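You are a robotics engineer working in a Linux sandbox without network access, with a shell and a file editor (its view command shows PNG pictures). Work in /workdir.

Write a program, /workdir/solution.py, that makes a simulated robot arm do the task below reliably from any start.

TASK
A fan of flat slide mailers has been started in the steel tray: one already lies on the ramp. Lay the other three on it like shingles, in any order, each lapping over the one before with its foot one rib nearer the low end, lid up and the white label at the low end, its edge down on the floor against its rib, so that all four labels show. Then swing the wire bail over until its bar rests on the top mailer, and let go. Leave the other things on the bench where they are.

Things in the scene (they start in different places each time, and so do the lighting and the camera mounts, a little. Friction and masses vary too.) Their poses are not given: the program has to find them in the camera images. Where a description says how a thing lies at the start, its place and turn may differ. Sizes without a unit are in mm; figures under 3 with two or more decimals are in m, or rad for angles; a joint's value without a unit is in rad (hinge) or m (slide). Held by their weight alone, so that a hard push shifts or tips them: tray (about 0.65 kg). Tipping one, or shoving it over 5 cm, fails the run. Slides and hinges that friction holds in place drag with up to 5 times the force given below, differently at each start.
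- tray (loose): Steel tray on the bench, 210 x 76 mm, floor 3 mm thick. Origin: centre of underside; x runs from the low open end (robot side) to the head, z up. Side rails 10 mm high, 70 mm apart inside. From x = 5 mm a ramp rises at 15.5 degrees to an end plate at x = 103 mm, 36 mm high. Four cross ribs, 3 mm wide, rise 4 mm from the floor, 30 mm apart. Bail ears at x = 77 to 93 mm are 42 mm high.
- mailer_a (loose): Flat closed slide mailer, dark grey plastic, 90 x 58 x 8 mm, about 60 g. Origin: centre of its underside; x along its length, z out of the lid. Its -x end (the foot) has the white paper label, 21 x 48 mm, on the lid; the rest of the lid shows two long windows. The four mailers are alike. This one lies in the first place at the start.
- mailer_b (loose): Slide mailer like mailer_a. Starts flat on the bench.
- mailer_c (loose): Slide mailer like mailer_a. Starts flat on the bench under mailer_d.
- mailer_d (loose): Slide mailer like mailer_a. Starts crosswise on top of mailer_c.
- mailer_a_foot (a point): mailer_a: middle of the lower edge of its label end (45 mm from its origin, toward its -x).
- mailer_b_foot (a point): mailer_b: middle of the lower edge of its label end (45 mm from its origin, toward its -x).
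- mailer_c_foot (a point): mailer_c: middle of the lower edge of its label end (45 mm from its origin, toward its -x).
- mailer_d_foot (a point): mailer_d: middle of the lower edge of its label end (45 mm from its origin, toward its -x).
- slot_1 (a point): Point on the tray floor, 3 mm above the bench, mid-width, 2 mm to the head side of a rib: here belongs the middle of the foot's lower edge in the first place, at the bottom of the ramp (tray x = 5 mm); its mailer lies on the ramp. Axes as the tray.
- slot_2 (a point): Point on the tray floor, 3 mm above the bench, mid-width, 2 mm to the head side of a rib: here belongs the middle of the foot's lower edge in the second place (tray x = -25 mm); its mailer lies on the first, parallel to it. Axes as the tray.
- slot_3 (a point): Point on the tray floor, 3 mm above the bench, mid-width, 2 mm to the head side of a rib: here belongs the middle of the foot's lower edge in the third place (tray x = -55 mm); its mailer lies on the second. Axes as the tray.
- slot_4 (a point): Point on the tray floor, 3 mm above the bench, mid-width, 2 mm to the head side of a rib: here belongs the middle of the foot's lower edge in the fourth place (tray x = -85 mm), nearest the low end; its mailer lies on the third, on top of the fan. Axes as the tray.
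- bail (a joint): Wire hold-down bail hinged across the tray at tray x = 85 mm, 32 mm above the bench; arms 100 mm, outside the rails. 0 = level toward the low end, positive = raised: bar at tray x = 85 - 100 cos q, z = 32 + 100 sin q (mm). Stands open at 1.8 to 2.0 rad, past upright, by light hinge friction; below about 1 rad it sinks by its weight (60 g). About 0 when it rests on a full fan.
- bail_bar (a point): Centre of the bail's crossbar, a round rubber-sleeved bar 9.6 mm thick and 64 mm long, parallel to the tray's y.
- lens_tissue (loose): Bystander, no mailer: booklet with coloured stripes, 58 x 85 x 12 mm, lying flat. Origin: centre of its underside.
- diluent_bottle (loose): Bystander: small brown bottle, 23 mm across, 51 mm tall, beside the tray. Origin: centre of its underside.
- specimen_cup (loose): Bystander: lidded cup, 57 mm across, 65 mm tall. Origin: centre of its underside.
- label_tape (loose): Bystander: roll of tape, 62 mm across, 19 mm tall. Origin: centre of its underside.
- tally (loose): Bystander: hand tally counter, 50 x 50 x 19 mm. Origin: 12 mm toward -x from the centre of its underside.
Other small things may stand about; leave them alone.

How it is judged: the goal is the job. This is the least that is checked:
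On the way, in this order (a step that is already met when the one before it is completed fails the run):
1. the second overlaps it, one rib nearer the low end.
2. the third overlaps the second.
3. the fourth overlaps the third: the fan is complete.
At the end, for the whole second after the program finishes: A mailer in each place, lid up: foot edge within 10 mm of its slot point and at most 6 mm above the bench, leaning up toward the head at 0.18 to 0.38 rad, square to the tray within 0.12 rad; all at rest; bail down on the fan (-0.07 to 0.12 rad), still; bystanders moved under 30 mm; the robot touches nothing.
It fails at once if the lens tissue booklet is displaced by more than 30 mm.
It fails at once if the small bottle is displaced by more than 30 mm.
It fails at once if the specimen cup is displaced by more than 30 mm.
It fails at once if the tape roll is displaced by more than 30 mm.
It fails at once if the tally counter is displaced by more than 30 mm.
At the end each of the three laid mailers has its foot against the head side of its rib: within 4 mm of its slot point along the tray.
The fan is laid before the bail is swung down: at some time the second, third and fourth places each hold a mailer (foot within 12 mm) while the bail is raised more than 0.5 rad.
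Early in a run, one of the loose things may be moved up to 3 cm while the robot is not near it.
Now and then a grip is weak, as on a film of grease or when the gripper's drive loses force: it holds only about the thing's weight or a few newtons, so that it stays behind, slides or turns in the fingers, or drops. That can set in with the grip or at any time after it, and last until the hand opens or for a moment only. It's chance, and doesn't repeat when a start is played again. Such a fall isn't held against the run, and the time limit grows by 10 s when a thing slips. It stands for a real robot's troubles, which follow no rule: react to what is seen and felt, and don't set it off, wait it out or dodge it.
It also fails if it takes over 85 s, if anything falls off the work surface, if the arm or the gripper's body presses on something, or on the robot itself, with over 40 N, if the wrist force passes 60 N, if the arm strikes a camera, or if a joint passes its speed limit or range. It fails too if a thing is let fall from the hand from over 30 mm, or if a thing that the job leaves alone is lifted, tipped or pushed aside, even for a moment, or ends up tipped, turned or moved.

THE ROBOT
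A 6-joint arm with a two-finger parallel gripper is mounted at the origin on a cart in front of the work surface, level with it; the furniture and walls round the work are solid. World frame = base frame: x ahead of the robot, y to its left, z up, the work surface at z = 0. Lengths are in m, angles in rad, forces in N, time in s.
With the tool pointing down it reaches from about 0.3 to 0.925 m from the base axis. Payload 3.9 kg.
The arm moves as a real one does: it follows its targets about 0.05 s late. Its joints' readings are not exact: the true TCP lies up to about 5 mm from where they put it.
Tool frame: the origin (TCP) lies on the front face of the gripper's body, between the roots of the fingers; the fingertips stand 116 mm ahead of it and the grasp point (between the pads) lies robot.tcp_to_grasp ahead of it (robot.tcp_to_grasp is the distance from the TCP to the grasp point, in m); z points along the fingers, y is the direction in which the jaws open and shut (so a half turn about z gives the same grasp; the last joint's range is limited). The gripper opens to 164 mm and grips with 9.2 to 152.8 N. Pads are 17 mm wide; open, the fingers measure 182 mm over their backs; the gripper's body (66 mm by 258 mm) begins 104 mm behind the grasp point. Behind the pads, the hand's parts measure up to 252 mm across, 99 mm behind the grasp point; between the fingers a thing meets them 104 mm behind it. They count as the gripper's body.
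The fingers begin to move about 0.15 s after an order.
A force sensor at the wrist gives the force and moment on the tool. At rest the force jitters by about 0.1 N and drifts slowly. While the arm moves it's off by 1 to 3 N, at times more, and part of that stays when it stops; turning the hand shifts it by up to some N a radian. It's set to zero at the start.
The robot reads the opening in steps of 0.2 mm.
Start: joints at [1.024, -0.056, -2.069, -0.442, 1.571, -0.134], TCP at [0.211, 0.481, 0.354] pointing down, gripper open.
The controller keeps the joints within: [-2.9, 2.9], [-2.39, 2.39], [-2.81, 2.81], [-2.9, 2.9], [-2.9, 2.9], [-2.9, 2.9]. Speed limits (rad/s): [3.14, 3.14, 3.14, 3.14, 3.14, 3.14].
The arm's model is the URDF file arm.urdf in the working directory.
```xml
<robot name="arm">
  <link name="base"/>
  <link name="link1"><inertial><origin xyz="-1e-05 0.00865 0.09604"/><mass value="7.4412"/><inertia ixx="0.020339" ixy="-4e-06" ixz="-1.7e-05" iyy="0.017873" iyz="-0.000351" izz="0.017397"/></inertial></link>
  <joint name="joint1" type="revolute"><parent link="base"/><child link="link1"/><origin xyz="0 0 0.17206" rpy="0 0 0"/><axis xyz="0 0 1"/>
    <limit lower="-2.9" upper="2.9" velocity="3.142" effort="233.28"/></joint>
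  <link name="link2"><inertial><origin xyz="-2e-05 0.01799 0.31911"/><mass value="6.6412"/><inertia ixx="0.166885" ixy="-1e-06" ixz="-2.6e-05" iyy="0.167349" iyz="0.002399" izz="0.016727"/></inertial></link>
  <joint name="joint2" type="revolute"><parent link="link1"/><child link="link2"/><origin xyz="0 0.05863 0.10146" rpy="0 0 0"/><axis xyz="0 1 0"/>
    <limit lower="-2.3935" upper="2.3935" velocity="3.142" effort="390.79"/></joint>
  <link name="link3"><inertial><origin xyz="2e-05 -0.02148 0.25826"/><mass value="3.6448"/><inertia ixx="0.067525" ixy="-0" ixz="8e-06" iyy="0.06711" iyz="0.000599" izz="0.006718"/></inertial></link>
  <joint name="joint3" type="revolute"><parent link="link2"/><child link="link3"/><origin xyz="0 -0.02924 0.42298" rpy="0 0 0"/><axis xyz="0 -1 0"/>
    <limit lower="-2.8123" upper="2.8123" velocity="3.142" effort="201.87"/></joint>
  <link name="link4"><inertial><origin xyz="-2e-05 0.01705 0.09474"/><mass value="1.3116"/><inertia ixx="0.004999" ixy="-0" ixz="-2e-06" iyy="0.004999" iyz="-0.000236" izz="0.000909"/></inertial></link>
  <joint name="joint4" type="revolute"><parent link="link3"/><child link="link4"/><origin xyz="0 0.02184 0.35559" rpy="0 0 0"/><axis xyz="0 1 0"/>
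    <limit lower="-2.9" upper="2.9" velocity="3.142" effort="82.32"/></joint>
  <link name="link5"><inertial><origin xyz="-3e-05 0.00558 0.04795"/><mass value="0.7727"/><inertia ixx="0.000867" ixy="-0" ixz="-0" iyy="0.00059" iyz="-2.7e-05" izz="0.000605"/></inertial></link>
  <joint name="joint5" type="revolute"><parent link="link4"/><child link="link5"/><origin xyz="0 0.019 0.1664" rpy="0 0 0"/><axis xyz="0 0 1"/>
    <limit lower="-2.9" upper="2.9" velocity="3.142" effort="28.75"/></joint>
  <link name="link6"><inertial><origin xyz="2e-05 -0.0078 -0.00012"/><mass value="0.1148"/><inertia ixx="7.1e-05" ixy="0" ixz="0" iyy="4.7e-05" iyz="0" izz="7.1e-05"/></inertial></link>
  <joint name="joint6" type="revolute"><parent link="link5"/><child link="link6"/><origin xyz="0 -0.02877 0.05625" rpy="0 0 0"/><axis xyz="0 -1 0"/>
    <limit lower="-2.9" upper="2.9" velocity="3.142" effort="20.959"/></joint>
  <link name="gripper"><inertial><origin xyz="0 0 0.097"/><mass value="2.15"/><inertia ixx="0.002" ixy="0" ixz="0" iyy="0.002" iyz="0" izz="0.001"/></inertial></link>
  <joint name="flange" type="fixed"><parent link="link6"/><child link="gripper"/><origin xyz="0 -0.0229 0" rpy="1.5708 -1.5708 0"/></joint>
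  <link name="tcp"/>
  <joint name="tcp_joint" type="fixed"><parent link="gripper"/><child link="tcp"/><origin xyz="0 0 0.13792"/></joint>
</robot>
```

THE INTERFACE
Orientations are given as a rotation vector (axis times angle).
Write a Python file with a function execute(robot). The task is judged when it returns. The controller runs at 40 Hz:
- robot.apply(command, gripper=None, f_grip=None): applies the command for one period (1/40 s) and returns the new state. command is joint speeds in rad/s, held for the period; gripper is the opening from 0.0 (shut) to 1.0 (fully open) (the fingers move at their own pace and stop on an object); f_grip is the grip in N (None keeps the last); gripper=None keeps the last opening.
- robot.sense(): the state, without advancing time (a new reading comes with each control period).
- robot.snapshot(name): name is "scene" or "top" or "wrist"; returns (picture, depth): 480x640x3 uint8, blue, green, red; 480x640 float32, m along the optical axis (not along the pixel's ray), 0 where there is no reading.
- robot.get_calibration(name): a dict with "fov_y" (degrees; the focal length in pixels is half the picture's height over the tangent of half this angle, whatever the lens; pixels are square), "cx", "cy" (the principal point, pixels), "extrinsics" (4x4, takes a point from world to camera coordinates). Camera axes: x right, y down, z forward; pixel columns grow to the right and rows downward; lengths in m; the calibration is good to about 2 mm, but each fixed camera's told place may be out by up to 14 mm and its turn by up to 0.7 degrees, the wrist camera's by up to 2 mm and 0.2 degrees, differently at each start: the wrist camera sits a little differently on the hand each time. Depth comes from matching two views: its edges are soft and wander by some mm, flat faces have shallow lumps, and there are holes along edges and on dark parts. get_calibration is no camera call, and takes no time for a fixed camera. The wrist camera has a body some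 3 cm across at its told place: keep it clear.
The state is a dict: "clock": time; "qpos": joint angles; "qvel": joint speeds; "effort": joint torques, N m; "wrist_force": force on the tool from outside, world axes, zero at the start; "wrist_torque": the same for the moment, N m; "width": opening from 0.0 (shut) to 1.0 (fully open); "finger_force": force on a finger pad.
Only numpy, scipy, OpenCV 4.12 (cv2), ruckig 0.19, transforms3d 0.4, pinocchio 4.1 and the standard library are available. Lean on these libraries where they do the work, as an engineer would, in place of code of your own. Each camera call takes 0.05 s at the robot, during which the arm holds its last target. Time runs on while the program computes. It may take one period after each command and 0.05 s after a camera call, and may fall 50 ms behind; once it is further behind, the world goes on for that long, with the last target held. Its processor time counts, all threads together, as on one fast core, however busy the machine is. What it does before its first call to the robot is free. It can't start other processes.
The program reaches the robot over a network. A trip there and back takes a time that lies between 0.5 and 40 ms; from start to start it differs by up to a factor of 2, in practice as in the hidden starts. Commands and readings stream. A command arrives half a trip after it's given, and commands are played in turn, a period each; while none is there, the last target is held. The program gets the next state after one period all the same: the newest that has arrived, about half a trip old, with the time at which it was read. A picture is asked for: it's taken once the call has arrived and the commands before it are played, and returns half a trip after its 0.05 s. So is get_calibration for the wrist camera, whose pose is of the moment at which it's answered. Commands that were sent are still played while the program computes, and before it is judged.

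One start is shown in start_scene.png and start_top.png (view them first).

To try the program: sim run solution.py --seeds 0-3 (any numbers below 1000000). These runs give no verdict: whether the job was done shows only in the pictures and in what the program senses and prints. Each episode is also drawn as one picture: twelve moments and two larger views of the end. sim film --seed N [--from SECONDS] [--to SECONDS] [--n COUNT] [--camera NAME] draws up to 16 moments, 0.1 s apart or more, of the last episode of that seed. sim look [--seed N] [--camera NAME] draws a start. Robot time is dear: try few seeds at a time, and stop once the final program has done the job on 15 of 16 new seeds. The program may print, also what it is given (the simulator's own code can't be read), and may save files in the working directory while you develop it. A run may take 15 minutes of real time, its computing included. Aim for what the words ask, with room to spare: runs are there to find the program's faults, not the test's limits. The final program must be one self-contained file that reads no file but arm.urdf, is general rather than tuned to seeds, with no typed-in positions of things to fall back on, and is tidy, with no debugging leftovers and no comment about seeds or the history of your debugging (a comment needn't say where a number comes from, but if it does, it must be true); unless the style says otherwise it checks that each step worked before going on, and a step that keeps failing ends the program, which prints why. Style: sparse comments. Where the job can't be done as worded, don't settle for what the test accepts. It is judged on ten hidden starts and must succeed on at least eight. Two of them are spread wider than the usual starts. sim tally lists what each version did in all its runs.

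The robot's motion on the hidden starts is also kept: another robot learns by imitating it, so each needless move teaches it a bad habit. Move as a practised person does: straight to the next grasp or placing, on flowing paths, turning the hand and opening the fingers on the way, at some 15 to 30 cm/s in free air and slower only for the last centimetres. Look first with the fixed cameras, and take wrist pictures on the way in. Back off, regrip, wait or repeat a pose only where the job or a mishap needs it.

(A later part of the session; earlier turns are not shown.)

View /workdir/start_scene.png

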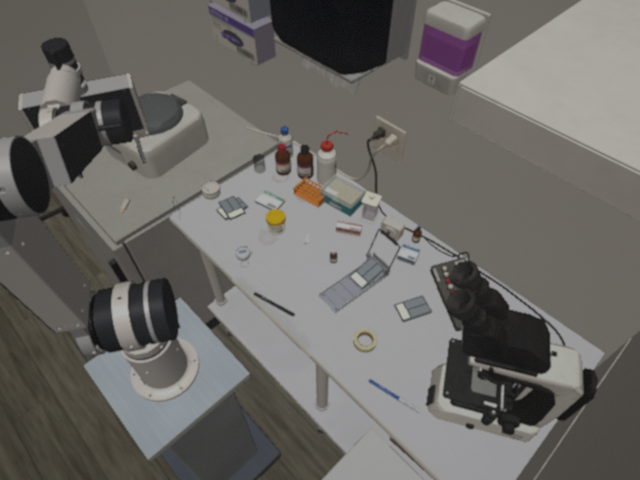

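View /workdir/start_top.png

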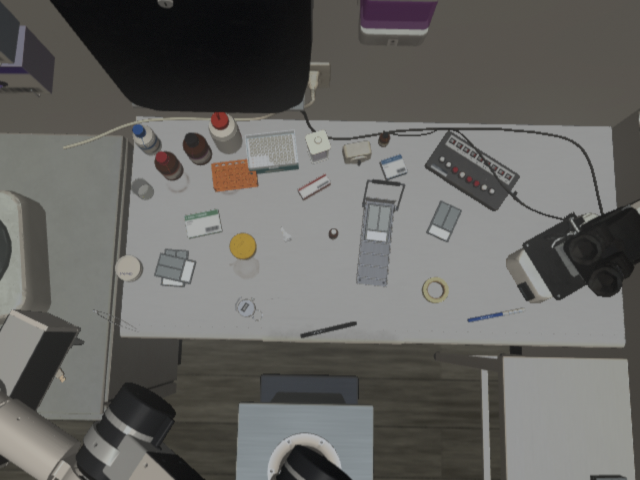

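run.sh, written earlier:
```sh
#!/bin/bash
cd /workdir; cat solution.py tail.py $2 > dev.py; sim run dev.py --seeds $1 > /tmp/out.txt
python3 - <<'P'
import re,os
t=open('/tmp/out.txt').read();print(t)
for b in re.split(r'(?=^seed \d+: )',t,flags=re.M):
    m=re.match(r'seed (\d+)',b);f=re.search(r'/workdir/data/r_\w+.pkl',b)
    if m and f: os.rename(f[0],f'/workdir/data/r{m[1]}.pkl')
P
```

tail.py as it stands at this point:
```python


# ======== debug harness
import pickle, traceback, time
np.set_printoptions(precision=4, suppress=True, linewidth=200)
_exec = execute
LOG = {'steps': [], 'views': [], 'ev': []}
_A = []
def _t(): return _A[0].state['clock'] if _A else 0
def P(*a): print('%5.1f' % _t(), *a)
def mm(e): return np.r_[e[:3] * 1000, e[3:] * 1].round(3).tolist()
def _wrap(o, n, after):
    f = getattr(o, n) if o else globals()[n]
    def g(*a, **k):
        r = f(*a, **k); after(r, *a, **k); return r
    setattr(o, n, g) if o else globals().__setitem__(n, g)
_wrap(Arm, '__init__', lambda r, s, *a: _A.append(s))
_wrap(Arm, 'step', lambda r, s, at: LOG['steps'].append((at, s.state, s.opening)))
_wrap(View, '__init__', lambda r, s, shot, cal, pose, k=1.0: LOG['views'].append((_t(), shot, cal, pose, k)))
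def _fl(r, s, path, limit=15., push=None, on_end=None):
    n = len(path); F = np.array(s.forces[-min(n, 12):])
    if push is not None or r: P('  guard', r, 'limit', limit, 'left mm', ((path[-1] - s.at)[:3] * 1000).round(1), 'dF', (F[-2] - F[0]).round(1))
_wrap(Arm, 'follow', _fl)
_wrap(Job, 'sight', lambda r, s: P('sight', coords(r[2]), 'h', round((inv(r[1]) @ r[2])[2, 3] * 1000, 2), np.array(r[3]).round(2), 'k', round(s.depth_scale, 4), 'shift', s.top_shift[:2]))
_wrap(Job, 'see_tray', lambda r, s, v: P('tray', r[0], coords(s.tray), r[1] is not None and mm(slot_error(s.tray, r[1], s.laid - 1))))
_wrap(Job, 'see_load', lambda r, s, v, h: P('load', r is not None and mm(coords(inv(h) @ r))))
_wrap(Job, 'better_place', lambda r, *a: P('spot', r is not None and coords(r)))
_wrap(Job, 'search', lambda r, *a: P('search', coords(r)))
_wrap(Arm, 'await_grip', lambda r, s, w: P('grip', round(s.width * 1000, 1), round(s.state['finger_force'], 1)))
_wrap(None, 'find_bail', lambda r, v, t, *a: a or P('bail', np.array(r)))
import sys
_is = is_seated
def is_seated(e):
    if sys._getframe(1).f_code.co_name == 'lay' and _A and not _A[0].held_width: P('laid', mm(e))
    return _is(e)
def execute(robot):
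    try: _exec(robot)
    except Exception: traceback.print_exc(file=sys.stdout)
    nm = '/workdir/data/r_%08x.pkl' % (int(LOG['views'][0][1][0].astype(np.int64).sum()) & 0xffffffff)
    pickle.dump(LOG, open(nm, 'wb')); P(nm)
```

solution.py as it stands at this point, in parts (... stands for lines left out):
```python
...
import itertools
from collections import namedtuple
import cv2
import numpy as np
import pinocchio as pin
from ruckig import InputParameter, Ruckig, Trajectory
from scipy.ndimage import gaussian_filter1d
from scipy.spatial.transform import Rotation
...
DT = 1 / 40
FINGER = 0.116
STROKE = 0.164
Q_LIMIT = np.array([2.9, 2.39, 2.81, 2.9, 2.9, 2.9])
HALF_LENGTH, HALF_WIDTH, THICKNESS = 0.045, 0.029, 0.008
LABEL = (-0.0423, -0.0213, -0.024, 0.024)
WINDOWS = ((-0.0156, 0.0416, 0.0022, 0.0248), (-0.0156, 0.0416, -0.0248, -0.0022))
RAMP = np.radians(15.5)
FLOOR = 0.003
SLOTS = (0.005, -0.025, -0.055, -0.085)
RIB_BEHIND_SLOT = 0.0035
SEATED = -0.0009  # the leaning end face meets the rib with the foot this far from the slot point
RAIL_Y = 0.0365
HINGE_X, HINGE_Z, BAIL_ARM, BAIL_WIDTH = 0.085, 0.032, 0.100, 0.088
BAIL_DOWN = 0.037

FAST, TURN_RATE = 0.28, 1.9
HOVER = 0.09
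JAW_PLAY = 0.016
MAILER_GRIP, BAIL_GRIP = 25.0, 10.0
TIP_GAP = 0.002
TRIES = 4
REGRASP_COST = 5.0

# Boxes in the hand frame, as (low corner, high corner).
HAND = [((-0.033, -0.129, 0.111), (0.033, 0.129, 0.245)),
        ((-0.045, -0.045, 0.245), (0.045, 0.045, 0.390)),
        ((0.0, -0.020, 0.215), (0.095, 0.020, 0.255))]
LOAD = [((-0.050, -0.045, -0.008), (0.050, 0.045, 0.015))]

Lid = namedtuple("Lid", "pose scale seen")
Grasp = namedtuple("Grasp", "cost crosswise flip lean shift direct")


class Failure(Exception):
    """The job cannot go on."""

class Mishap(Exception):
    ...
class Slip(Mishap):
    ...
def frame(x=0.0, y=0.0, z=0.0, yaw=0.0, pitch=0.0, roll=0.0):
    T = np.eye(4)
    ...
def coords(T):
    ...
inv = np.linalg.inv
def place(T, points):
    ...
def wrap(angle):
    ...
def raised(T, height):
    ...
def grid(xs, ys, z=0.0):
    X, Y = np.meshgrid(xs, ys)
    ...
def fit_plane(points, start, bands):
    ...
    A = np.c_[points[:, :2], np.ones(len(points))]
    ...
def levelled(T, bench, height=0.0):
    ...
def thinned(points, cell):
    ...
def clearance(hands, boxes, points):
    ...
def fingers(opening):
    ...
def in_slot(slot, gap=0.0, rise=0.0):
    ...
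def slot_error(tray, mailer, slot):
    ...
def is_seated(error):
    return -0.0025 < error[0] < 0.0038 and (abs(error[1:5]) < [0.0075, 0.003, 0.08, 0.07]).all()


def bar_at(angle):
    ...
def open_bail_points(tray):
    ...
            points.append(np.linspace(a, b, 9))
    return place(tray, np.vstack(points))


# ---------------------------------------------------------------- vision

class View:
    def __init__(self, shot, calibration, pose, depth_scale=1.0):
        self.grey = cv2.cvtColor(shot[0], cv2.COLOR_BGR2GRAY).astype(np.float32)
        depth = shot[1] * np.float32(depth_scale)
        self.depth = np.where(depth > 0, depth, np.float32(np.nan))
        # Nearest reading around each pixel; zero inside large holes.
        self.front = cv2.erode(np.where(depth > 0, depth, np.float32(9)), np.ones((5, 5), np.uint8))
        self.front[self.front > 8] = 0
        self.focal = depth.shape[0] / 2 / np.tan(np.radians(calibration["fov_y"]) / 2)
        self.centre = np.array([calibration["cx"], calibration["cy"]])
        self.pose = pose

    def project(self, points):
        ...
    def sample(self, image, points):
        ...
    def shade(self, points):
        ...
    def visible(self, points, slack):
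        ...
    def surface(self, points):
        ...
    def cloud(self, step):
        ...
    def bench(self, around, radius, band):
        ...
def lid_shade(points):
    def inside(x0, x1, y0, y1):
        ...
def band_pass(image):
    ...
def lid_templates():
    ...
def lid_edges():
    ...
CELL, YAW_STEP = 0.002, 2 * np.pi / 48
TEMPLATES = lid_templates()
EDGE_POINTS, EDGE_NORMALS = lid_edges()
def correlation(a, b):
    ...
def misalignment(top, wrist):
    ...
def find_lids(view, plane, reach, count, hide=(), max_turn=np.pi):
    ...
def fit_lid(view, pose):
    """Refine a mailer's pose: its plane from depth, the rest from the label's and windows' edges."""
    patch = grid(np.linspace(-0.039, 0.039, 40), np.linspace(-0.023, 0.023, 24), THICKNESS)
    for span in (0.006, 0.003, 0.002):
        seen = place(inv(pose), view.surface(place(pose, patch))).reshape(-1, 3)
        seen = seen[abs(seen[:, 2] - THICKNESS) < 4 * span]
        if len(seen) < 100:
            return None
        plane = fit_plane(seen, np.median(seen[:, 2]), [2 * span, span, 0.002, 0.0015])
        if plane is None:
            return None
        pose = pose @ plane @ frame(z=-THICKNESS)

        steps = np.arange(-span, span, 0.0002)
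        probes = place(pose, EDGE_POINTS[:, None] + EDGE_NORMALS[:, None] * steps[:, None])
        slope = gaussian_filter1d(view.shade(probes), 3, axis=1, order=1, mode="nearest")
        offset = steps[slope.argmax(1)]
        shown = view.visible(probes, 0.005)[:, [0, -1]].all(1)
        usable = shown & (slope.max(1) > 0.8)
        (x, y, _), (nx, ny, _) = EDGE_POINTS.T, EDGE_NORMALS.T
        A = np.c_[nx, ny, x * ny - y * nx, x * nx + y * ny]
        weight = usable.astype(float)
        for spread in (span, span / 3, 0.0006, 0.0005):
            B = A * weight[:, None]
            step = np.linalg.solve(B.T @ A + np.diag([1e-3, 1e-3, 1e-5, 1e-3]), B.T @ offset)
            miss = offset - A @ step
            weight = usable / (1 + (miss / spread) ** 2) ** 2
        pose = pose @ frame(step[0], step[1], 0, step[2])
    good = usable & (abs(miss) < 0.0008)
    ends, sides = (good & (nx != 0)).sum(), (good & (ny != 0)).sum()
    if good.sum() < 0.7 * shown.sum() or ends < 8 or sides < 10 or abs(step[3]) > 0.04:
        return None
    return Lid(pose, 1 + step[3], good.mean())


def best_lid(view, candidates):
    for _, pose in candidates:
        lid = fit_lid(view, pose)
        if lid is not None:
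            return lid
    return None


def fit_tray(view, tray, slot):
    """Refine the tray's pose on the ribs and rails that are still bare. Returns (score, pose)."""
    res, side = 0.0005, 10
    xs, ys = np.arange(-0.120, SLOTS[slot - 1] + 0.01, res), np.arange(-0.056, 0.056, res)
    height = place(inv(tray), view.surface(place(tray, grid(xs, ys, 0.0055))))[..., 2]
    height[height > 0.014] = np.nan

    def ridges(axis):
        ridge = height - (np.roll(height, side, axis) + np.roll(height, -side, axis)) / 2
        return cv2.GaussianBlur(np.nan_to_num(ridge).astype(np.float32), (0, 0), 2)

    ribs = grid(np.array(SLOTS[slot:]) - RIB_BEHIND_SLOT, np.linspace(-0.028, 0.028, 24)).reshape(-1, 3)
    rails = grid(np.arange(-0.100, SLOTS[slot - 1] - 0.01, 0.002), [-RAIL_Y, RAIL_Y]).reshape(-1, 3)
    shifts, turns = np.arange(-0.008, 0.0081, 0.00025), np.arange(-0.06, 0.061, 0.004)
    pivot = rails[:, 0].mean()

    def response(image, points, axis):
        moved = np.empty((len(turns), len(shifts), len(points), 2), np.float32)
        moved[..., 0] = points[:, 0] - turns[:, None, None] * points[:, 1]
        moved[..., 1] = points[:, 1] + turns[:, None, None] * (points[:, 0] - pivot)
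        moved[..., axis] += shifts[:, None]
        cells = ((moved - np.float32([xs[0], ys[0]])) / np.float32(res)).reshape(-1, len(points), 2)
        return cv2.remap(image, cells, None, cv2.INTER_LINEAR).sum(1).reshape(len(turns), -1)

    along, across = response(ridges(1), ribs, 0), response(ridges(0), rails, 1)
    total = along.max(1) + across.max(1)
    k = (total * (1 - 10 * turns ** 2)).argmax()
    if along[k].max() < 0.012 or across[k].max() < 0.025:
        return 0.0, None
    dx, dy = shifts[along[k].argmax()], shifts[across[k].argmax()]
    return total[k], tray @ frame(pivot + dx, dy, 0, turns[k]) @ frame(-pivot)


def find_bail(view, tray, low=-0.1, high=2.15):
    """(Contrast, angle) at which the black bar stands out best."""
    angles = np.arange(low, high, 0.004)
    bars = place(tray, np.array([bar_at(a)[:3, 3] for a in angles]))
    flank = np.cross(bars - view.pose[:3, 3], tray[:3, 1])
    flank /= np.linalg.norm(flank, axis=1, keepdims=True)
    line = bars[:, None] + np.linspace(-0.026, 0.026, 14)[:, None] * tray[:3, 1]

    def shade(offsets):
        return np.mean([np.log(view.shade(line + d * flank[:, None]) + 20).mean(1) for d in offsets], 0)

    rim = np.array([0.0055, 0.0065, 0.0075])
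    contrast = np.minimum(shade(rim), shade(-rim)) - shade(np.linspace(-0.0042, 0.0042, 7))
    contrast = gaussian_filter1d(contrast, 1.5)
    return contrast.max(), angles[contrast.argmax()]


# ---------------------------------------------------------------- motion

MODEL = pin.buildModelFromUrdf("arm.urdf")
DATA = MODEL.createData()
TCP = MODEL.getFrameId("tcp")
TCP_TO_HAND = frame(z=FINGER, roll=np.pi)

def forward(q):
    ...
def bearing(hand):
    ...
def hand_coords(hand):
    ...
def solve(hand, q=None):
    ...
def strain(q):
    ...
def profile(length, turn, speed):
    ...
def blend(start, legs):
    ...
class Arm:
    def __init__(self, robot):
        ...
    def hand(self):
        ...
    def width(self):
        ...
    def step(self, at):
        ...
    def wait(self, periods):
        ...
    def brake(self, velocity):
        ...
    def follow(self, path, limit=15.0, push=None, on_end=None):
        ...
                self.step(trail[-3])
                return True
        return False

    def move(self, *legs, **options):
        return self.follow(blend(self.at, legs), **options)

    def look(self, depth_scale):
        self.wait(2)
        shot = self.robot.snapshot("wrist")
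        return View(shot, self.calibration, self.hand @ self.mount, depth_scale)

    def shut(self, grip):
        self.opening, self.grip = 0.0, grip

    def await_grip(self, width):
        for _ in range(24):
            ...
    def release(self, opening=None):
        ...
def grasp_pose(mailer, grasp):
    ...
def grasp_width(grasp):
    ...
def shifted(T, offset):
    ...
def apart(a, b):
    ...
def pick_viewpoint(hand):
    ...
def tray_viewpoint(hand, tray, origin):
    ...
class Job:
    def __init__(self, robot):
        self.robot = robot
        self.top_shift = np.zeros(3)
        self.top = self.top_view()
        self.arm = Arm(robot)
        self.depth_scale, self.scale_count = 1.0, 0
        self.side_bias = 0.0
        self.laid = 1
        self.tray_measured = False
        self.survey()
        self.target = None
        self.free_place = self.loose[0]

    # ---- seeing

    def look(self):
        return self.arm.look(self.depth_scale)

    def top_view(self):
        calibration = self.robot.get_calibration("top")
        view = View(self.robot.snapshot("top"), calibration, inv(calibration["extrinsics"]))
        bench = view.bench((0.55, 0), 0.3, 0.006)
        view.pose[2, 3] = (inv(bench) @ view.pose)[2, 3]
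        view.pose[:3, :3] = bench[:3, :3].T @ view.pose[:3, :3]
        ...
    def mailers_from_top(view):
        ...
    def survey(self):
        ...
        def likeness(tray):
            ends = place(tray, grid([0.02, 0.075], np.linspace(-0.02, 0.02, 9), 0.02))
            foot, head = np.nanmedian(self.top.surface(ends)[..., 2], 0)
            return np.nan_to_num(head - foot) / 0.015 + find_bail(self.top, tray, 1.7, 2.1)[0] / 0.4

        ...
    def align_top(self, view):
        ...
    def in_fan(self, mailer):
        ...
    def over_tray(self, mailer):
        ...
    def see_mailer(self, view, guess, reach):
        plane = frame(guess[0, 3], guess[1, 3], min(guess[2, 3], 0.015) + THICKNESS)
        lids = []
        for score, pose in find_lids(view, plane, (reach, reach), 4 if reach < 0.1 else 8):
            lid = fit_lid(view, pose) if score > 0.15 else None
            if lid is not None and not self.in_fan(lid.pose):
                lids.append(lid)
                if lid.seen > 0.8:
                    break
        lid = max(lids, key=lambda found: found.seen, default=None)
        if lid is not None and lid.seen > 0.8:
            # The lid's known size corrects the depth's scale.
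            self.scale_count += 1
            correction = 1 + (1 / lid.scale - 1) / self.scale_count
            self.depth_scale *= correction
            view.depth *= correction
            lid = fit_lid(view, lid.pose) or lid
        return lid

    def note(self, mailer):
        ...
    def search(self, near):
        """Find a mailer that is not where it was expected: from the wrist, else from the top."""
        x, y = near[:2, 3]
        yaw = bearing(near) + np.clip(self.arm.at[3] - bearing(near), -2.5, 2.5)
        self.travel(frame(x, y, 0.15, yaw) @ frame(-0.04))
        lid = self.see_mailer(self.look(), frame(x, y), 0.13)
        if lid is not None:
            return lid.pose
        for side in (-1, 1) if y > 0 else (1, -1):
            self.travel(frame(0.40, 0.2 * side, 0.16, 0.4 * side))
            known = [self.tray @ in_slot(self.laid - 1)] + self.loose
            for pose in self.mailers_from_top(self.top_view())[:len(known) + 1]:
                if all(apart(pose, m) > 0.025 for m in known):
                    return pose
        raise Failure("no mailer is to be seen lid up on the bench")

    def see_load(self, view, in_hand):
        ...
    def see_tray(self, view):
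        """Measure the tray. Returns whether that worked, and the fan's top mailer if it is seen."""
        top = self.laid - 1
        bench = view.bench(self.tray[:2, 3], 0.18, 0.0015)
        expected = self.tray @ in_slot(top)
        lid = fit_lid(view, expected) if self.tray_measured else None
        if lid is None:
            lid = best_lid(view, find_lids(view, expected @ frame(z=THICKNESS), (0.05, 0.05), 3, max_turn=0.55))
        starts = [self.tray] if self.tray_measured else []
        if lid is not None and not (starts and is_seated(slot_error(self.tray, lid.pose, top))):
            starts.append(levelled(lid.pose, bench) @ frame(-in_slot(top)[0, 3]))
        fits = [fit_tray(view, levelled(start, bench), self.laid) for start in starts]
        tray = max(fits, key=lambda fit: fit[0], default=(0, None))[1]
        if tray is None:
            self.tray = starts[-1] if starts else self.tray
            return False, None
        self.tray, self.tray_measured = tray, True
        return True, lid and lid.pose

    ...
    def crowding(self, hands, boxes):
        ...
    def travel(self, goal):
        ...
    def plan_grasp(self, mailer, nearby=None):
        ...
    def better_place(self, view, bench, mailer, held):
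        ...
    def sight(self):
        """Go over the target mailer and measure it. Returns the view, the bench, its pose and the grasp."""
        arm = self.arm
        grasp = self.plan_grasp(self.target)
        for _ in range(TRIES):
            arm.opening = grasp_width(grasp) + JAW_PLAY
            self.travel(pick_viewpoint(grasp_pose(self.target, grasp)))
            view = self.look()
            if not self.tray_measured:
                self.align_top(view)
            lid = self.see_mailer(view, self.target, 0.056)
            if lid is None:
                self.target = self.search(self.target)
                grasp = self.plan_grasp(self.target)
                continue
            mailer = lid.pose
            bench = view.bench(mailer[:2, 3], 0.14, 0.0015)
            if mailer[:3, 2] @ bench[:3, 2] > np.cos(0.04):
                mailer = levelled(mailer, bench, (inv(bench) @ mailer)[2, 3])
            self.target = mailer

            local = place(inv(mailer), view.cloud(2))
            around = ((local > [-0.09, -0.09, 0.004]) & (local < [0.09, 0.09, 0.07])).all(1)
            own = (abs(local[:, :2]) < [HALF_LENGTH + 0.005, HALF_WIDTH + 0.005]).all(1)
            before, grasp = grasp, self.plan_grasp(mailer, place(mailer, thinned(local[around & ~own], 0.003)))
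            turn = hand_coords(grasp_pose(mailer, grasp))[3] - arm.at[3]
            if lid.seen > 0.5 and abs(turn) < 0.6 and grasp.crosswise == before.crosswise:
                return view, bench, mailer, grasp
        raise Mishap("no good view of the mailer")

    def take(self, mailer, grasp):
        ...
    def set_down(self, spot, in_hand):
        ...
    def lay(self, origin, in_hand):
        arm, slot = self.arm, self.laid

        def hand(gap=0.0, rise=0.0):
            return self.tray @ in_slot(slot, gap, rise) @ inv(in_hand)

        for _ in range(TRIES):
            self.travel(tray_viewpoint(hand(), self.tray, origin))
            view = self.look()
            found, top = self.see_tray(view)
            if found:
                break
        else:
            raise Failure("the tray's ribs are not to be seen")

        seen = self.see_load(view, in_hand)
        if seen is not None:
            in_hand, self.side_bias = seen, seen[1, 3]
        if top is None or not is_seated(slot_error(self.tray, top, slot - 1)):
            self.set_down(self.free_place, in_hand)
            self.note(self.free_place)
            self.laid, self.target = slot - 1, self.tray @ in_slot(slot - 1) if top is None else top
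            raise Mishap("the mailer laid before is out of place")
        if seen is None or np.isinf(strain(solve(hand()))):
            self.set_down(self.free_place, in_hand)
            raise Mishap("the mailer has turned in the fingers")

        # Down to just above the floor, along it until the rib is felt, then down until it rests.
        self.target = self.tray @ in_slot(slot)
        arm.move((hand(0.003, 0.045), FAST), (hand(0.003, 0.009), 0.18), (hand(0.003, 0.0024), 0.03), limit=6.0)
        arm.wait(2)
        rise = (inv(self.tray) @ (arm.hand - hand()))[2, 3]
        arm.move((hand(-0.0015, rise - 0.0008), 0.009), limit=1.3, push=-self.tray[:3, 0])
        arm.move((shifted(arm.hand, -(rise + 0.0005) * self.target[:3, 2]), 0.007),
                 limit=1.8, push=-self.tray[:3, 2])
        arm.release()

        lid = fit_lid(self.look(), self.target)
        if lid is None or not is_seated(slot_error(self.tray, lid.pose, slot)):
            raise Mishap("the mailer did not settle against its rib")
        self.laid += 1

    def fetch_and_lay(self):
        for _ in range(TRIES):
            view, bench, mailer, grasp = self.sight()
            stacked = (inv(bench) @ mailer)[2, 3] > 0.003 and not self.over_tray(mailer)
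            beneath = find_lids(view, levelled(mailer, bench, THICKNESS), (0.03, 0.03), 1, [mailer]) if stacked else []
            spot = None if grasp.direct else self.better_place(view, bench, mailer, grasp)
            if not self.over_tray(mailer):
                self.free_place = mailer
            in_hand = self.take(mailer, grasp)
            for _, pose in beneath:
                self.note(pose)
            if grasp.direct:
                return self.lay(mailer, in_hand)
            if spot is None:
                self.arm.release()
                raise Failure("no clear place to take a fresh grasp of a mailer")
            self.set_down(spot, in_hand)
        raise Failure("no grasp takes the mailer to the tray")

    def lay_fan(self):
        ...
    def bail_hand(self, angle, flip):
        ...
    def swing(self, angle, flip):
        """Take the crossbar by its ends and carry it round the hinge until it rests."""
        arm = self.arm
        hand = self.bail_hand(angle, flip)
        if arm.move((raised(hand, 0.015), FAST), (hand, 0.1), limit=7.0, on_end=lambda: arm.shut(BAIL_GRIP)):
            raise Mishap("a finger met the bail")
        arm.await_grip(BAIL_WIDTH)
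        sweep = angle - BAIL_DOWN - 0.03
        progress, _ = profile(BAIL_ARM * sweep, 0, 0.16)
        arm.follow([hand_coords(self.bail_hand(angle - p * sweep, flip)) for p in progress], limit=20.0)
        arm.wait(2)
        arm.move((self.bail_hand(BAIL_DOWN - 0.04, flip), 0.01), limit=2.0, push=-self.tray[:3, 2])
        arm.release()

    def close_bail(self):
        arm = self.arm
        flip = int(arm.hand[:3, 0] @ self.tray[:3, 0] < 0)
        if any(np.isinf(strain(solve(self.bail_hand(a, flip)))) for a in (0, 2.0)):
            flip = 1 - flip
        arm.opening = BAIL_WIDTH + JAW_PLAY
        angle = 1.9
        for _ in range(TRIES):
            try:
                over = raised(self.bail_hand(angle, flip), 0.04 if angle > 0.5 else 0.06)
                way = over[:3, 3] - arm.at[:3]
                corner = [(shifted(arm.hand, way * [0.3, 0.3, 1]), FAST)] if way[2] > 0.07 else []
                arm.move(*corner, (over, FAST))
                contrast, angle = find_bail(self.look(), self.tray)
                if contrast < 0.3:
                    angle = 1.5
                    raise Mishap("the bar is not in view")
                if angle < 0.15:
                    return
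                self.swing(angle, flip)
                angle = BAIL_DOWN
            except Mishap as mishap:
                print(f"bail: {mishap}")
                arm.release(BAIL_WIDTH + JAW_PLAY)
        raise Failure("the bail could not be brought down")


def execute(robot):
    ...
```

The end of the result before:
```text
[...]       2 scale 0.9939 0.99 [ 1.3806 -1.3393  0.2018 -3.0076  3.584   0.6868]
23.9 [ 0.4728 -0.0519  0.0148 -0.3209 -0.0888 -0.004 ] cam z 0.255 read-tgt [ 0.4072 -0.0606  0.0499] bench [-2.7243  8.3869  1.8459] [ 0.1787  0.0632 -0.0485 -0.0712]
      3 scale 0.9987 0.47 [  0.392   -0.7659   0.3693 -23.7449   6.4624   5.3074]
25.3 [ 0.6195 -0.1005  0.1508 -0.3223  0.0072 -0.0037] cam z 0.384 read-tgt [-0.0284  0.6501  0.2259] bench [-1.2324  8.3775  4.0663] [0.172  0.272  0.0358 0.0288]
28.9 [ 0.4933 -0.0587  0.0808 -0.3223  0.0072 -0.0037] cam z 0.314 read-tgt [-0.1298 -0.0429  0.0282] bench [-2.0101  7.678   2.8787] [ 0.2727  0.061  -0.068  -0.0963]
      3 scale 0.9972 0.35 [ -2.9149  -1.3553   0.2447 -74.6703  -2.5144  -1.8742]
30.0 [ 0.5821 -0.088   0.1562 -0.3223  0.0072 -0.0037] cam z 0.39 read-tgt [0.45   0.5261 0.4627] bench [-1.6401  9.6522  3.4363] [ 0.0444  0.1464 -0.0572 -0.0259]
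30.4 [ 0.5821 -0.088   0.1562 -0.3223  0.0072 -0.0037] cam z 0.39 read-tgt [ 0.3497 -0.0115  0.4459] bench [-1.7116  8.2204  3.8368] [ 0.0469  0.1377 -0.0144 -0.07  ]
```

```bash
cd /workdir; python3 - <<'E'
s=open('solution.py').read()
def R(a,b):
    global s
    assert a in s,a
    s=s.replace(a,b)
R("pose, depth_scale=1.0):","pose):")
R("depth = shot[1] * np.float32(depth_scale)","depth = shot[1]")
R('''    def look(self, depth_scale):
        self.wait(2)
        shot = self.robot.snapshot("wrist")
        return View(shot, self.calibration, self.hand @ self.mount, depth_scale)
''','''    def look(self):
        self.wait(2)
        shot = self.robot.snapshot("wrist")
        return View(shot, self.calibration, forward(self.robot.sense()["qpos"]) @ self.mount)
''')
R('''    def look(self):
        return self.arm.look(self.depth_scale)

''','')
s=s.replace("self.look()","self.arm.look()")
R("        self.depth_scale, self.scale_count = 1.0, 0\n","")
a=s.index("        lid = max(lids, key=lambda found");b=s.index("    def note(")
s=s[:a]+"        return max(lids, key=lambda found: found.seen, default=None)\n\n"+s[b:]
R('"pose scale seen"','"pose seen"');R("Lid(pose, 1 + step[3], good.mean())","Lid(pose, good.mean())")
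R("def fit_tray(view, tray, slot):","def fit_tray(view, tray, slot, max_turn):")
R("np.arange(-0.06, 0.061, 0.004)","np.linspace(-max_turn, max_turn, 15)")
R('''        starts = [self.tray] if self.tray_measured else []
''','''        starts = [(self.tray, 0.003)] if self.tray_measured else []
''')
R("starts.append(levelled(lid.pose, bench) @ frame(-in_slot(top)[0, 3]))","starts.append((levelled(lid.pose, bench) @ frame(-in_slot(top)[0, 3]), 0.04))")
R("self.laid) for start in starts]","self.laid, turn) for start, turn in starts]")
R("starts[-1] if starts","starts[-1][0] if starts")
a=s.index("def find_bail");b=s.index("# ---------------------------------------------------------------- motion")
s=s[:a]+'''def find_bail(view, tray, low=-0.1, high=2.15, use_depth=True):
    """(Contrast, angle) at which the black bar stands out best."""
    angles = np.arange(low, high, 0.004)
    bars = place(tray, np.array([bar_at(a)[:3, 3] for a in angles]))
    flank = np.cross(bars - view.pose[:3, 3], tray[:3, 1])
    flank /= np.linalg.norm(flank, axis=1, keepdims=True)
    line = bars[:, None] + np.linspace(-0.026, 0.026, 27)[:, None] * tray[:3, 1]

    def shade(offsets):
        return np.mean([np.log(view.shade(line + d * flank[:, None]) + 5).mean(1) for d in offsets], 0)

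    rim = np.array([0.006, 0.0075, 0.009])
    contrast = np.minimum(shade(rim), shade(-rim)) - shade(np.linspace(-0.0042, 0.0042, 7))
    if use_depth:
        depth, distance = view.sample(view.depth, line)
        miss = np.ma.median(np.ma.masked_invalid(depth + BAR_RADIUS - distance), 1).filled(0.015)
        contrast /= 1 + (miss / 0.015) ** 2
    contrast = gaussian_filter1d(contrast, 1.5)
    return contrast.max(), angles[contrast.argmax()]


'''+s[b:]
R("BAIL_DOWN = 0.037","BAR_RADIUS, BAIL_DOWN = 0.0048, 0.037")
R("1.7, 2.1)[0] / 0.4","1.7, 2.1, False)[0] / 0.5")
R("-0.0025 < error[0] < 0.0038","-0.003 < error[0] < 0.0033")
R("arm.move((hand(0.003, 0.045), FAST), (hand(0.003, 0.009), 0.18), (hand(0.003, 0.0024), 0.03), limit=6.0)","arm.move((hand(0.002, 0.045), FAST), (hand(0.002, 0.008), 0.18), (hand(0.002, 0.002), 0.03), limit=6.0)")
R("hand(-0.0015, rise - 0.0008), 0.009)","hand(-0.003, rise - 0.0006), 0.010)")
R("-(rise + 0.0005) * self.target[:3, 2]), 0.007)","-(rise + 0.001) * self.target[:3, 2]), 0.008)")
R("sweep = angle - BAIL_DOWN - 0.03","sweep = angle - BAIL_DOWN - 0.045")
R("(self.bail_hand(BAIL_DOWN - 0.04, flip), 0.01)","(self.bail_hand(BAIL_DOWN - 0.04, flip), 0.012)")
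R("if contrast < 0.3:","if contrast < 0.2:")
R('''            stacked = (inv(bench) @ mailer)[2, 3] > 0.003 and not self.over_tray(mailer)
            beneath = find_lids(view, levelled(mailer, bench, THICKNESS), (0.03, 0.03), 1, [mailer]) if stacked else []
''','''            error = slot_error(self.tray, mailer, self.laid)
            if self.tray_measured and is_seated(error) and error[0] < 0.0015:
                self.laid += 1
                return
            beneath = self.see_beneath(view, bench, mailer)
''')
R('''            for _, pose in beneath:
                self.note(pose)
''','''            if beneath is not None:
                self.note(beneath)
''')
R("                return self.lay(mailer, in_hand)\n","                self.lay(mailer, in_hand)\n                return\n")
R('''    def note(''','''    def see_beneath(self, view, bench, mailer):
        """The rough pose of a mailer on which this one lies, if there is one."""
        height = (inv(bench) @ mailer)[2, 3]
        if height < 0.003 or self.over_tray(mailer):
            return None
        found = find_lids(view, levelled(mailer, bench, THICKNESS), (0.04, 0.04), 3, [mailer])
        if found and (found[0][0] > 0.15 or abs(height - THICKNESS) < 0.0015):
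            return found[0][1]
        return None

    def note(''')
open('solution.py','w').write(s)
t=open('tail.py').read()
t=t.replace("'k', round(s.depth_scale, 4), ","")
t=t.replace("import sys\n","""_wrap(None, 'find_lids', lambda r, v, p, reach, c, hide=(), **k: hide and P('beneath', [(round(float(a), 2), coords(b)[[0, 1, 3]]) for a, b in r]))
import sys
""")
open('tail.py','w').write(t)
E
cat > /tmp/t4.py <<'E'
import sys,time,pickle;sys.path.insert(0,'/workdir')
from solution import *
L=pickle.load(open(f'data/r0.pkl','rb'))
for t,shot,cal,pose,k in L['views'][-4:]:
    print(t,find_bail(View(shot,cal,pose),frame(.5072,-.0604,-.002,-.2943,.008)))
E
python3 /tmp/t4.py; ./run.sh 1-4
```

```text
25.2917 (np.float32(0.9482448), np.float64(1.9600000000000017))
28.875 (np.float32(0.7726594), np.float64(0.10000000000000017))
30.0333 (np.float32(0.005027687), np.float64(1.7320000000000015))
30.375 (np.float32(0.0052057677), np.float64(1.7280000000000015))
seed 1: ran (33.38 s, 1.05 s of it while the program computed)
  peaks (forces smoothed over 0.04 s; joint_speed as a share of its limit): {'wrist_N': 8.07, 'joint_speed': 0.54}
  printed:
      2.1 sight [0.575  0.3511 0.0074 2.1487 0.0051 0.0104] h 8.12 [2.94 0.   0.   0.3  0.02 1.  ] shift [ 0.004 -0.012]
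      2.1 beneath [(0.21, array([0.57  , 0.355 , 0.6978])), (0.16, array([ 0.5901,  0.3681, -2.4632])), (0.09, array([0.5521, 0.3385, 0.6486]))]
      4.0 grip 56.3 25.0
      6.4 tray True [ 0.5678 -0.1389 -0.0014  0.1456  0.0088  0.003 ] [1.229, 0.0, 0.047, -0.017, 0.002, 0.0]
      6.4 load [0.346, 0.756, -0.643, 0.02, -0.042, 0.0]
      8.0   guard True limit 1.3 left mm [-3.8 -0.6 -0.4] dF [ 1.7 -0.1  1.3]
      8.2   guard True limit 1.8 left mm [ 0.5  0.1 -2. ] dF [-2.3  1.   3.7]
      8.6 laid [0.881, 0.569, 0.252, -0.005, -0.004, -0.008]
     10.5 sight [ 0.4074 -0.3744 -0.0012 -1.8382  0.0035 -0.0077] h 0.13 [0.71 0.   0.   0.05 0.   1.  ] shift [ 0.004 -0.012]
     12.1 grip 57.2 25.0
     14.0 tray True [ 0.5681 -0.1378 -0.002   0.1456  0.0085  0.004 ] [-0.535, 0.577, -0.264, -0.002, -0.002, -0.003]
     14.0 load [0.114, 0.843, 0.025, -0.001, 0.0, 0.0]
     15.8   guard True limit 1.3 left mm [-1.9 -0.3 -0.2] dF [ 1.6  0.2 -0.1]
     16.2   guard True limit 1.8 left mm [ 0.2  0.  -0.7] dF [-3.1  0.3  5.6]
     16.5 laid [-0.287, -0.609, -0.4, 0.001, 0.001, -0.006]
     19.2 sight [ 0.5711  0.356  -0.0004  0.6687  0.0079 -0.0017] h 0.14 [0.27 0.   0.   0.17 0.   1.  ] shift [ 0.004 -0.012]
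     20.7 grip 56.8 25.0
     23.0 tray True [ 0.5672 -0.1385 -0.0024  0.1452  0.0088  0.0026] [0.764, 0.785, 0.028, -0.001, 0.002, 0.006]
     23.0 load [0.631, -0.247, -0.121, 0.0, 0.0, 0.0]
     24.7   guard True limit 1.3 left mm [-3.1 -0.5 -0.3] dF [ 2.1 -0.1  0.6]
     25.0   guard True limit 1.8 left mm [ 0.3  0.1 -1.3] dF [-1.6  0.1  4.8]
     25.4 laid [0.184, -0.168, 0.192, 0.0, 0.002, -0.009]
     26.8 bail [0.9993 1.848 ]
     27.7 grip 87.6 10.0
     29.5   guard True limit 2.0 left mm [-0.3 -0.  -6. ] dF [-3.1  0.8  6.4]
     30.4 bail [0.1854 0.164 ]
    bail: the bar is not in view
     31.6 bail [0.0045 1.292 ]
    bail: the bar is not in view
     31.9 bail [0.0046 1.292 ]
    bail: the bar is not in view
    stopped: the bail could not be brought down
     32.0 /workdir/data/r_05961362.pkl
seed 2: ran (31.41 s, 0.95 s of it while the program computed)
  peaks (forces smoothed over 0.04 s; joint_speed as a share of its limit): {'wrist_N': 9.93, 'joint_speed': 0.59}
  printed:
      2.2 sight [ 0.5957  0.3161  0.0068  2.7256 -0.0017  0.0071] h 7.94 [1.12 0.   0.   0.17 0.01 1.  ] shift [0.002 0.   ]
      2.2 beneath [(0.18, array([0.5983, 0.317 , 1.7767])), (0.15, array([ 0.5936,  0.341 , -1.3964])), (0.08, array([0.5902, 0.2987, 0.3517]))]
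      4.0 grip 56.8 25.0
      6.4 tray True [ 0.5499 -0.1483 -0.0014 -0.264   0.0077 -0.0045] [-0.047, -0.0, 0.043, 0.0, 0.004, 0.006]
      6.4 load [0.076, 0.316, -0.011, 0.001, 0.0, 0.0]
      8.2   guard True limit 1.3 left mm [-1.8  0.5 -0.2] dF [ 1.7 -0.3  0.4]
      8.6   guard True limit 1.8 left mm [ 0.2 -0.1 -0.7] dF [-3.8  0.9  6.6]
      8.9 laid [-0.364, -0.434, -0.187, 0.0, 0.009, 0.0]
     10.5 sight [ 0.4671 -0.2904 -0.0009  0.7016  0.0047  0.0076] h 0.14 [0.37 0.   0.   0.17 0.   1.  ] shift [0.002 0.   ]
     12.0 grip 57.0 25.0
     13.3 tray True [ 0.549  -0.1458 -0.0023 -0.261   0.0082 -0.0009] [0.355, -2.068, -0.07, -0.003, 0.0, 0.003]
     13.3 load [-0.231, -0.711, -0.539, 0.001, 0.0, 0.0]
     15.1   guard True limit 1.3 left mm [-2.5  0.7 -0.3] dF [1.4 0.4 0.8]
     15.5   guard True limit 1.8 left mm [ 0.1 -0.  -0.5] dF [-4.   1.2  7.7]
     15.8 laid [0.64, -0.013, -0.148, 0.0, -0.0, -0.003]
     18.6 sight [ 0.5977  0.3163 -0.0001  1.7675  0.0053  0.0048] h -0.08 [3.32 0.   0.   0.42 0.01 1.  ] shift [0.002 0.   ]
     20.1 grip 56.3 25.0
     22.4 tray True [ 0.5485 -0.1477 -0.0011 -0.2606  0.0083 -0.0034] [0.456, 1.983, -0.006, -0.001, 0.0, -0.006]
     22.4 load [0.905, 0.101, -0.26, -0.001, -0.035, 0.0]
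     24.1   guard True limit 1.3 left mm [-3.   0.8 -0.3] dF [ 2.  -0.3  0.4]
     24.4   guard True limit 1.8 left mm [ 0.3 -0.1 -1.1] dF [-4.   1.7  8.8]
     24.8 laid [0.069, 0.079, -0.145, -0.0, 0.005, 0.0]
     26.2 bail [1.4619 1.912 ]
     27.2 grip 87.6 10.0
     29.0   guard True limit 2.0 left mm [-0.3  0.1 -5.7] dF [-0.3  0.8  3.2]
     29.9 bail [0.8443 0.132 ]
    done: the fan is laid and the bail is down
     29.9 /workdir/data/r_0609b2fb.pkl
seed 3: ran (31.45 s, 0.83 s of it while the program computed)
  peaks (forces smoothed over 0.04 s; joint_speed as a share of its limit): {'wrist_N': 8.79, 'joint_speed': 0.62}
  printed:
      3.7 sight [ 0.448  -0.3553 -0.0008  0.3665  0.0064  0.0103] h 0.16 [0.56 0.   0.   0.3  0.   1.  ] shift [-0.004 -0.008]
      5.4 grip 56.8 25.0
      6.8 tray True [ 0.4741 -0.2126 -0.0011 -0.018   0.0079  0.006 ] [0.677, -1.241, 0.23, -0.017, 0.005, -0.003]
      6.8 load [0.482, 0.007, 0.629, 0.001, 0.0, -0.0]
      8.4   guard True limit 1.3 left mm [-3.6  0.1 -0.4] dF [1.9 0.1 0.8]
      8.7   guard True limit 1.8 left mm [ 0.3  0.  -1.3] dF [-3.4  2.4  8.3]
      9.1 laid [0.611, 0.051, 0.109, -0.001, 0.005, -0.009]
     10.6 sight [ 0.5866 -0.3431  0.0068  1.296   0.0011  0.0125] h 8.08 [0.9  0.   0.   0.17 0.01 1.  ] shift [-0.004 -0.008]
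     10.6 beneath [(0.3, array([ 0.5874, -0.3475, -0.02  ])), (0.19, array([ 0.6121, -0.3482,  3.1278])), (0.08, array([ 0.5437, -0.3622,  1.5696]))]
     12.2 grip 57.0 25.0
     14.1 tray True [ 0.4736 -0.2121 -0.0014 -0.0185  0.0077  0.0062] [0.556, 0.931, 0.259, 0.001, 0.008, -0.001]
     14.1 load [0.57, 0.123, 0.513, 0.011, 0.0, 0.0]
     15.7   guard True limit 1.3 left mm [-3.9  0.1 -0.4] dF [2.  0.1 1.5]
     16.0   guard True limit 1.8 left mm [ 0.3  0.  -1.3] dF [-2.7  0.8  6.7]
     16.3 laid [1.139, 0.212, -0.205, -0.007, 0.001, -0.004]
     18.2 sight [ 0.5873 -0.3463  0.     -0.0275  0.0094  0.0056] h 0.04 [4.67 0.   0.   0.42 0.01 1.  ] shift [-0.004 -0.008]
     19.7 grip 56.5 25.0
     21.2 tray True [ 0.4742 -0.2104 -0.0009 -0.0155  0.0078  0.0068] [-0.475, 0.086, 0.155, -0.007, 0.006, -0.003]
     21.2 load [1.124, -0.478, 0.824, 0.006, 0.0, 0.0]
     22.9   guard True limit 1.3 left mm [-3.4  0.1 -0.4] dF [2.2 0.7 0.5]
     23.2   guard True limit 1.8 left mm [ 0.3  0.  -1.3] dF [-3.1  2.2  8.7]
     23.5 laid [0.069, 0.001, -0.19, 0.001, 0.003, -0.015]
     25.0 bail [0.9349 1.824 ]
     25.9 grip 87.4 10.0
     27.6   guard True limit 2.0 left mm [-0.3  0.  -6.6] dF [-3.1  1.1  6.4]
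     28.5 bail [0.029 0.272]
    bail: the bar is not in view
     29.7 bail [0.0056 1.704 ]
    bail: the bar is not in view
     30.0 bail [0.0058 1.704 ]
    bail: the bar is not in view
    stopped: the bail could not be brought down
     30.1 /workdir/data/r_05d8e012.pkl
seed 4: ran (45.35 s, 1.48 s of it while the program computed)
  peaks (forces smoothed over 0.04 s; joint_speed as a share of its limit): {'wrist_N': 6.3, 'joint_speed': 0.64}
  printed:
      3.6 sight [ 0.3845 -0.3126  0.0038  2.1531 -0.008   0.0035] h 8.15 [5.04 0.   1.   0.05 0.   0.  ] shift [ 0.006 -0.008]
      3.6 beneath [(0.27, array([ 0.3911, -0.3153,  1.1124])), (0.16, array([ 0.4029, -0.2932, -2.0138])), (0.05, array([ 0.4376, -0.3206, -0.4708]))]
      3.6 spot [ 0.3845 -0.3126  0.0038  1.6531 -0.0054  0.0069]
      5.5 grip 57.5 25.0
      7.8   guard True limit 2.0 left mm [ 0.   0.  -2.9] dF [-0.2  0.7  5.3]
     10.6 sight [ 0.3839 -0.3128  0.0038  1.6543 -0.0045  0.0103] h 8.22 [1.14 0.   0.   0.17 0.01 1.  ] shift [ 0.004 -0.006]
     10.6 beneath [(0.14, array([ 0.4003, -0.2933, -2.0076])), (0.1, array([ 0.4232, -0.3035, -1.9675])), (0.09, array([ 0.3902, -0.3163, -2.0102]))]
     12.2 grip 57.5 25.0
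     14.0 tray True [ 0.4846 -0.1409 -0.0044 -0.2857  0.0095  0.0005] [0.231, 0.138, 0.102, 0.029, 0.003, -0.004]
     14.0 load [-0.126, 0.318, 0.204, 0.005, 0.0, -0.0]
     15.7   guard True limit 1.3 left mm [-3.5  1.  -0.4] dF [ 1.5 -0.   1.1]
     16.0   guard True limit 1.8 left mm [ 0.4 -0.1 -1.4] dF [-3.3  0.8  8.1]
     16.3 laid [1.186, -0.19, 0.709, 0.001, 0.005, 0.004]
     18.0 sight [ 0.5474 -0.3364 -0.0039 -1.6239  0.0037 -0.0065] h 0.18 [0.33 0.   0.   0.17 0.   1.  ] shift [ 0.004 -0.006]
     19.5 grip 57.5 25.0
     21.1 tray True [ 0.484  -0.1413 -0.0046 -0.2862  0.0094  0.0009] [0.619, 1.55, 0.353, 0.001, 0.004, 0.005]
     21.1 load [0.233, 0.14, 0.271, 0.001, 0.0, -0.0]
     22.7   guard True limit 1.3 left mm [-3.7  1.1 -0.4] dF [ 1.  -0.8  0.8]
     23.0   guard True limit 1.8 left mm [ 0.4 -0.1 -1.4] dF [-1.5  0.3  2.5]
     23.3 laid [1.023, -0.07, 0.349, -0.0, 0.003, 0.004]
     27.5 sight [ 0.3894 -0.3157 -0.0038  1.119  -0.0006  0.0111] h 0.33 [1.17 0.   0.   0.17 0.01 1.  ] shift [ 0.004 -0.006]
     29.1 grip 57.5 25.0
     30.7 tray True [ 0.484  -0.1413 -0.0048 -0.2892  0.0093  0.0011] [0.136, 0.653, 0.315, 0.008, 0.004, 0.002]
     30.7 load [-0.109, -0.273, -0.225, 0.005, 0.0, 0.0]
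     32.4   guard True limit 1.3 left mm [-3.   0.9 -0.3] dF [2.1 0.4 0.1]
     32.7   guard True limit 1.8 left mm [ 0.3 -0.1 -1.3] dF [-2.1  0.5  6.3]
     33.1 laid [0.694, 0.031, 0.345, 0.0, 0.002, 0.001]
     34.5 bail [0.9052 1.9   ]
     35.4 grip 87.6 10.0
     37.1   guard True limit 2.0 left mm [-0.3  0.1 -7.5] dF [-1.9  1.9  3.3]
     38.0 bail [0.3495 0.172 ]
    bail: the fingers did not close on it
     40.2 bail [0.2805 0.176 ]
    bail: the fingers did not close on it
     42.4 bail [0.3052 0.168 ]
    bail: the fingers did not close on it
    stopped: the bail could not be brought down
     44.0 /workdir/data/r_0594db46.pkl
seed 1 drawn, picture: /workdir/pics/film_20_1.png
seed 2 drawn, picture: /workdir/pics/film_20_2.png
seed 3 drawn, picture: /workdir/pics/film_20_3.png
seed 4 drawn, picture: /workdir/pics/film_20_4.png
4 run
```

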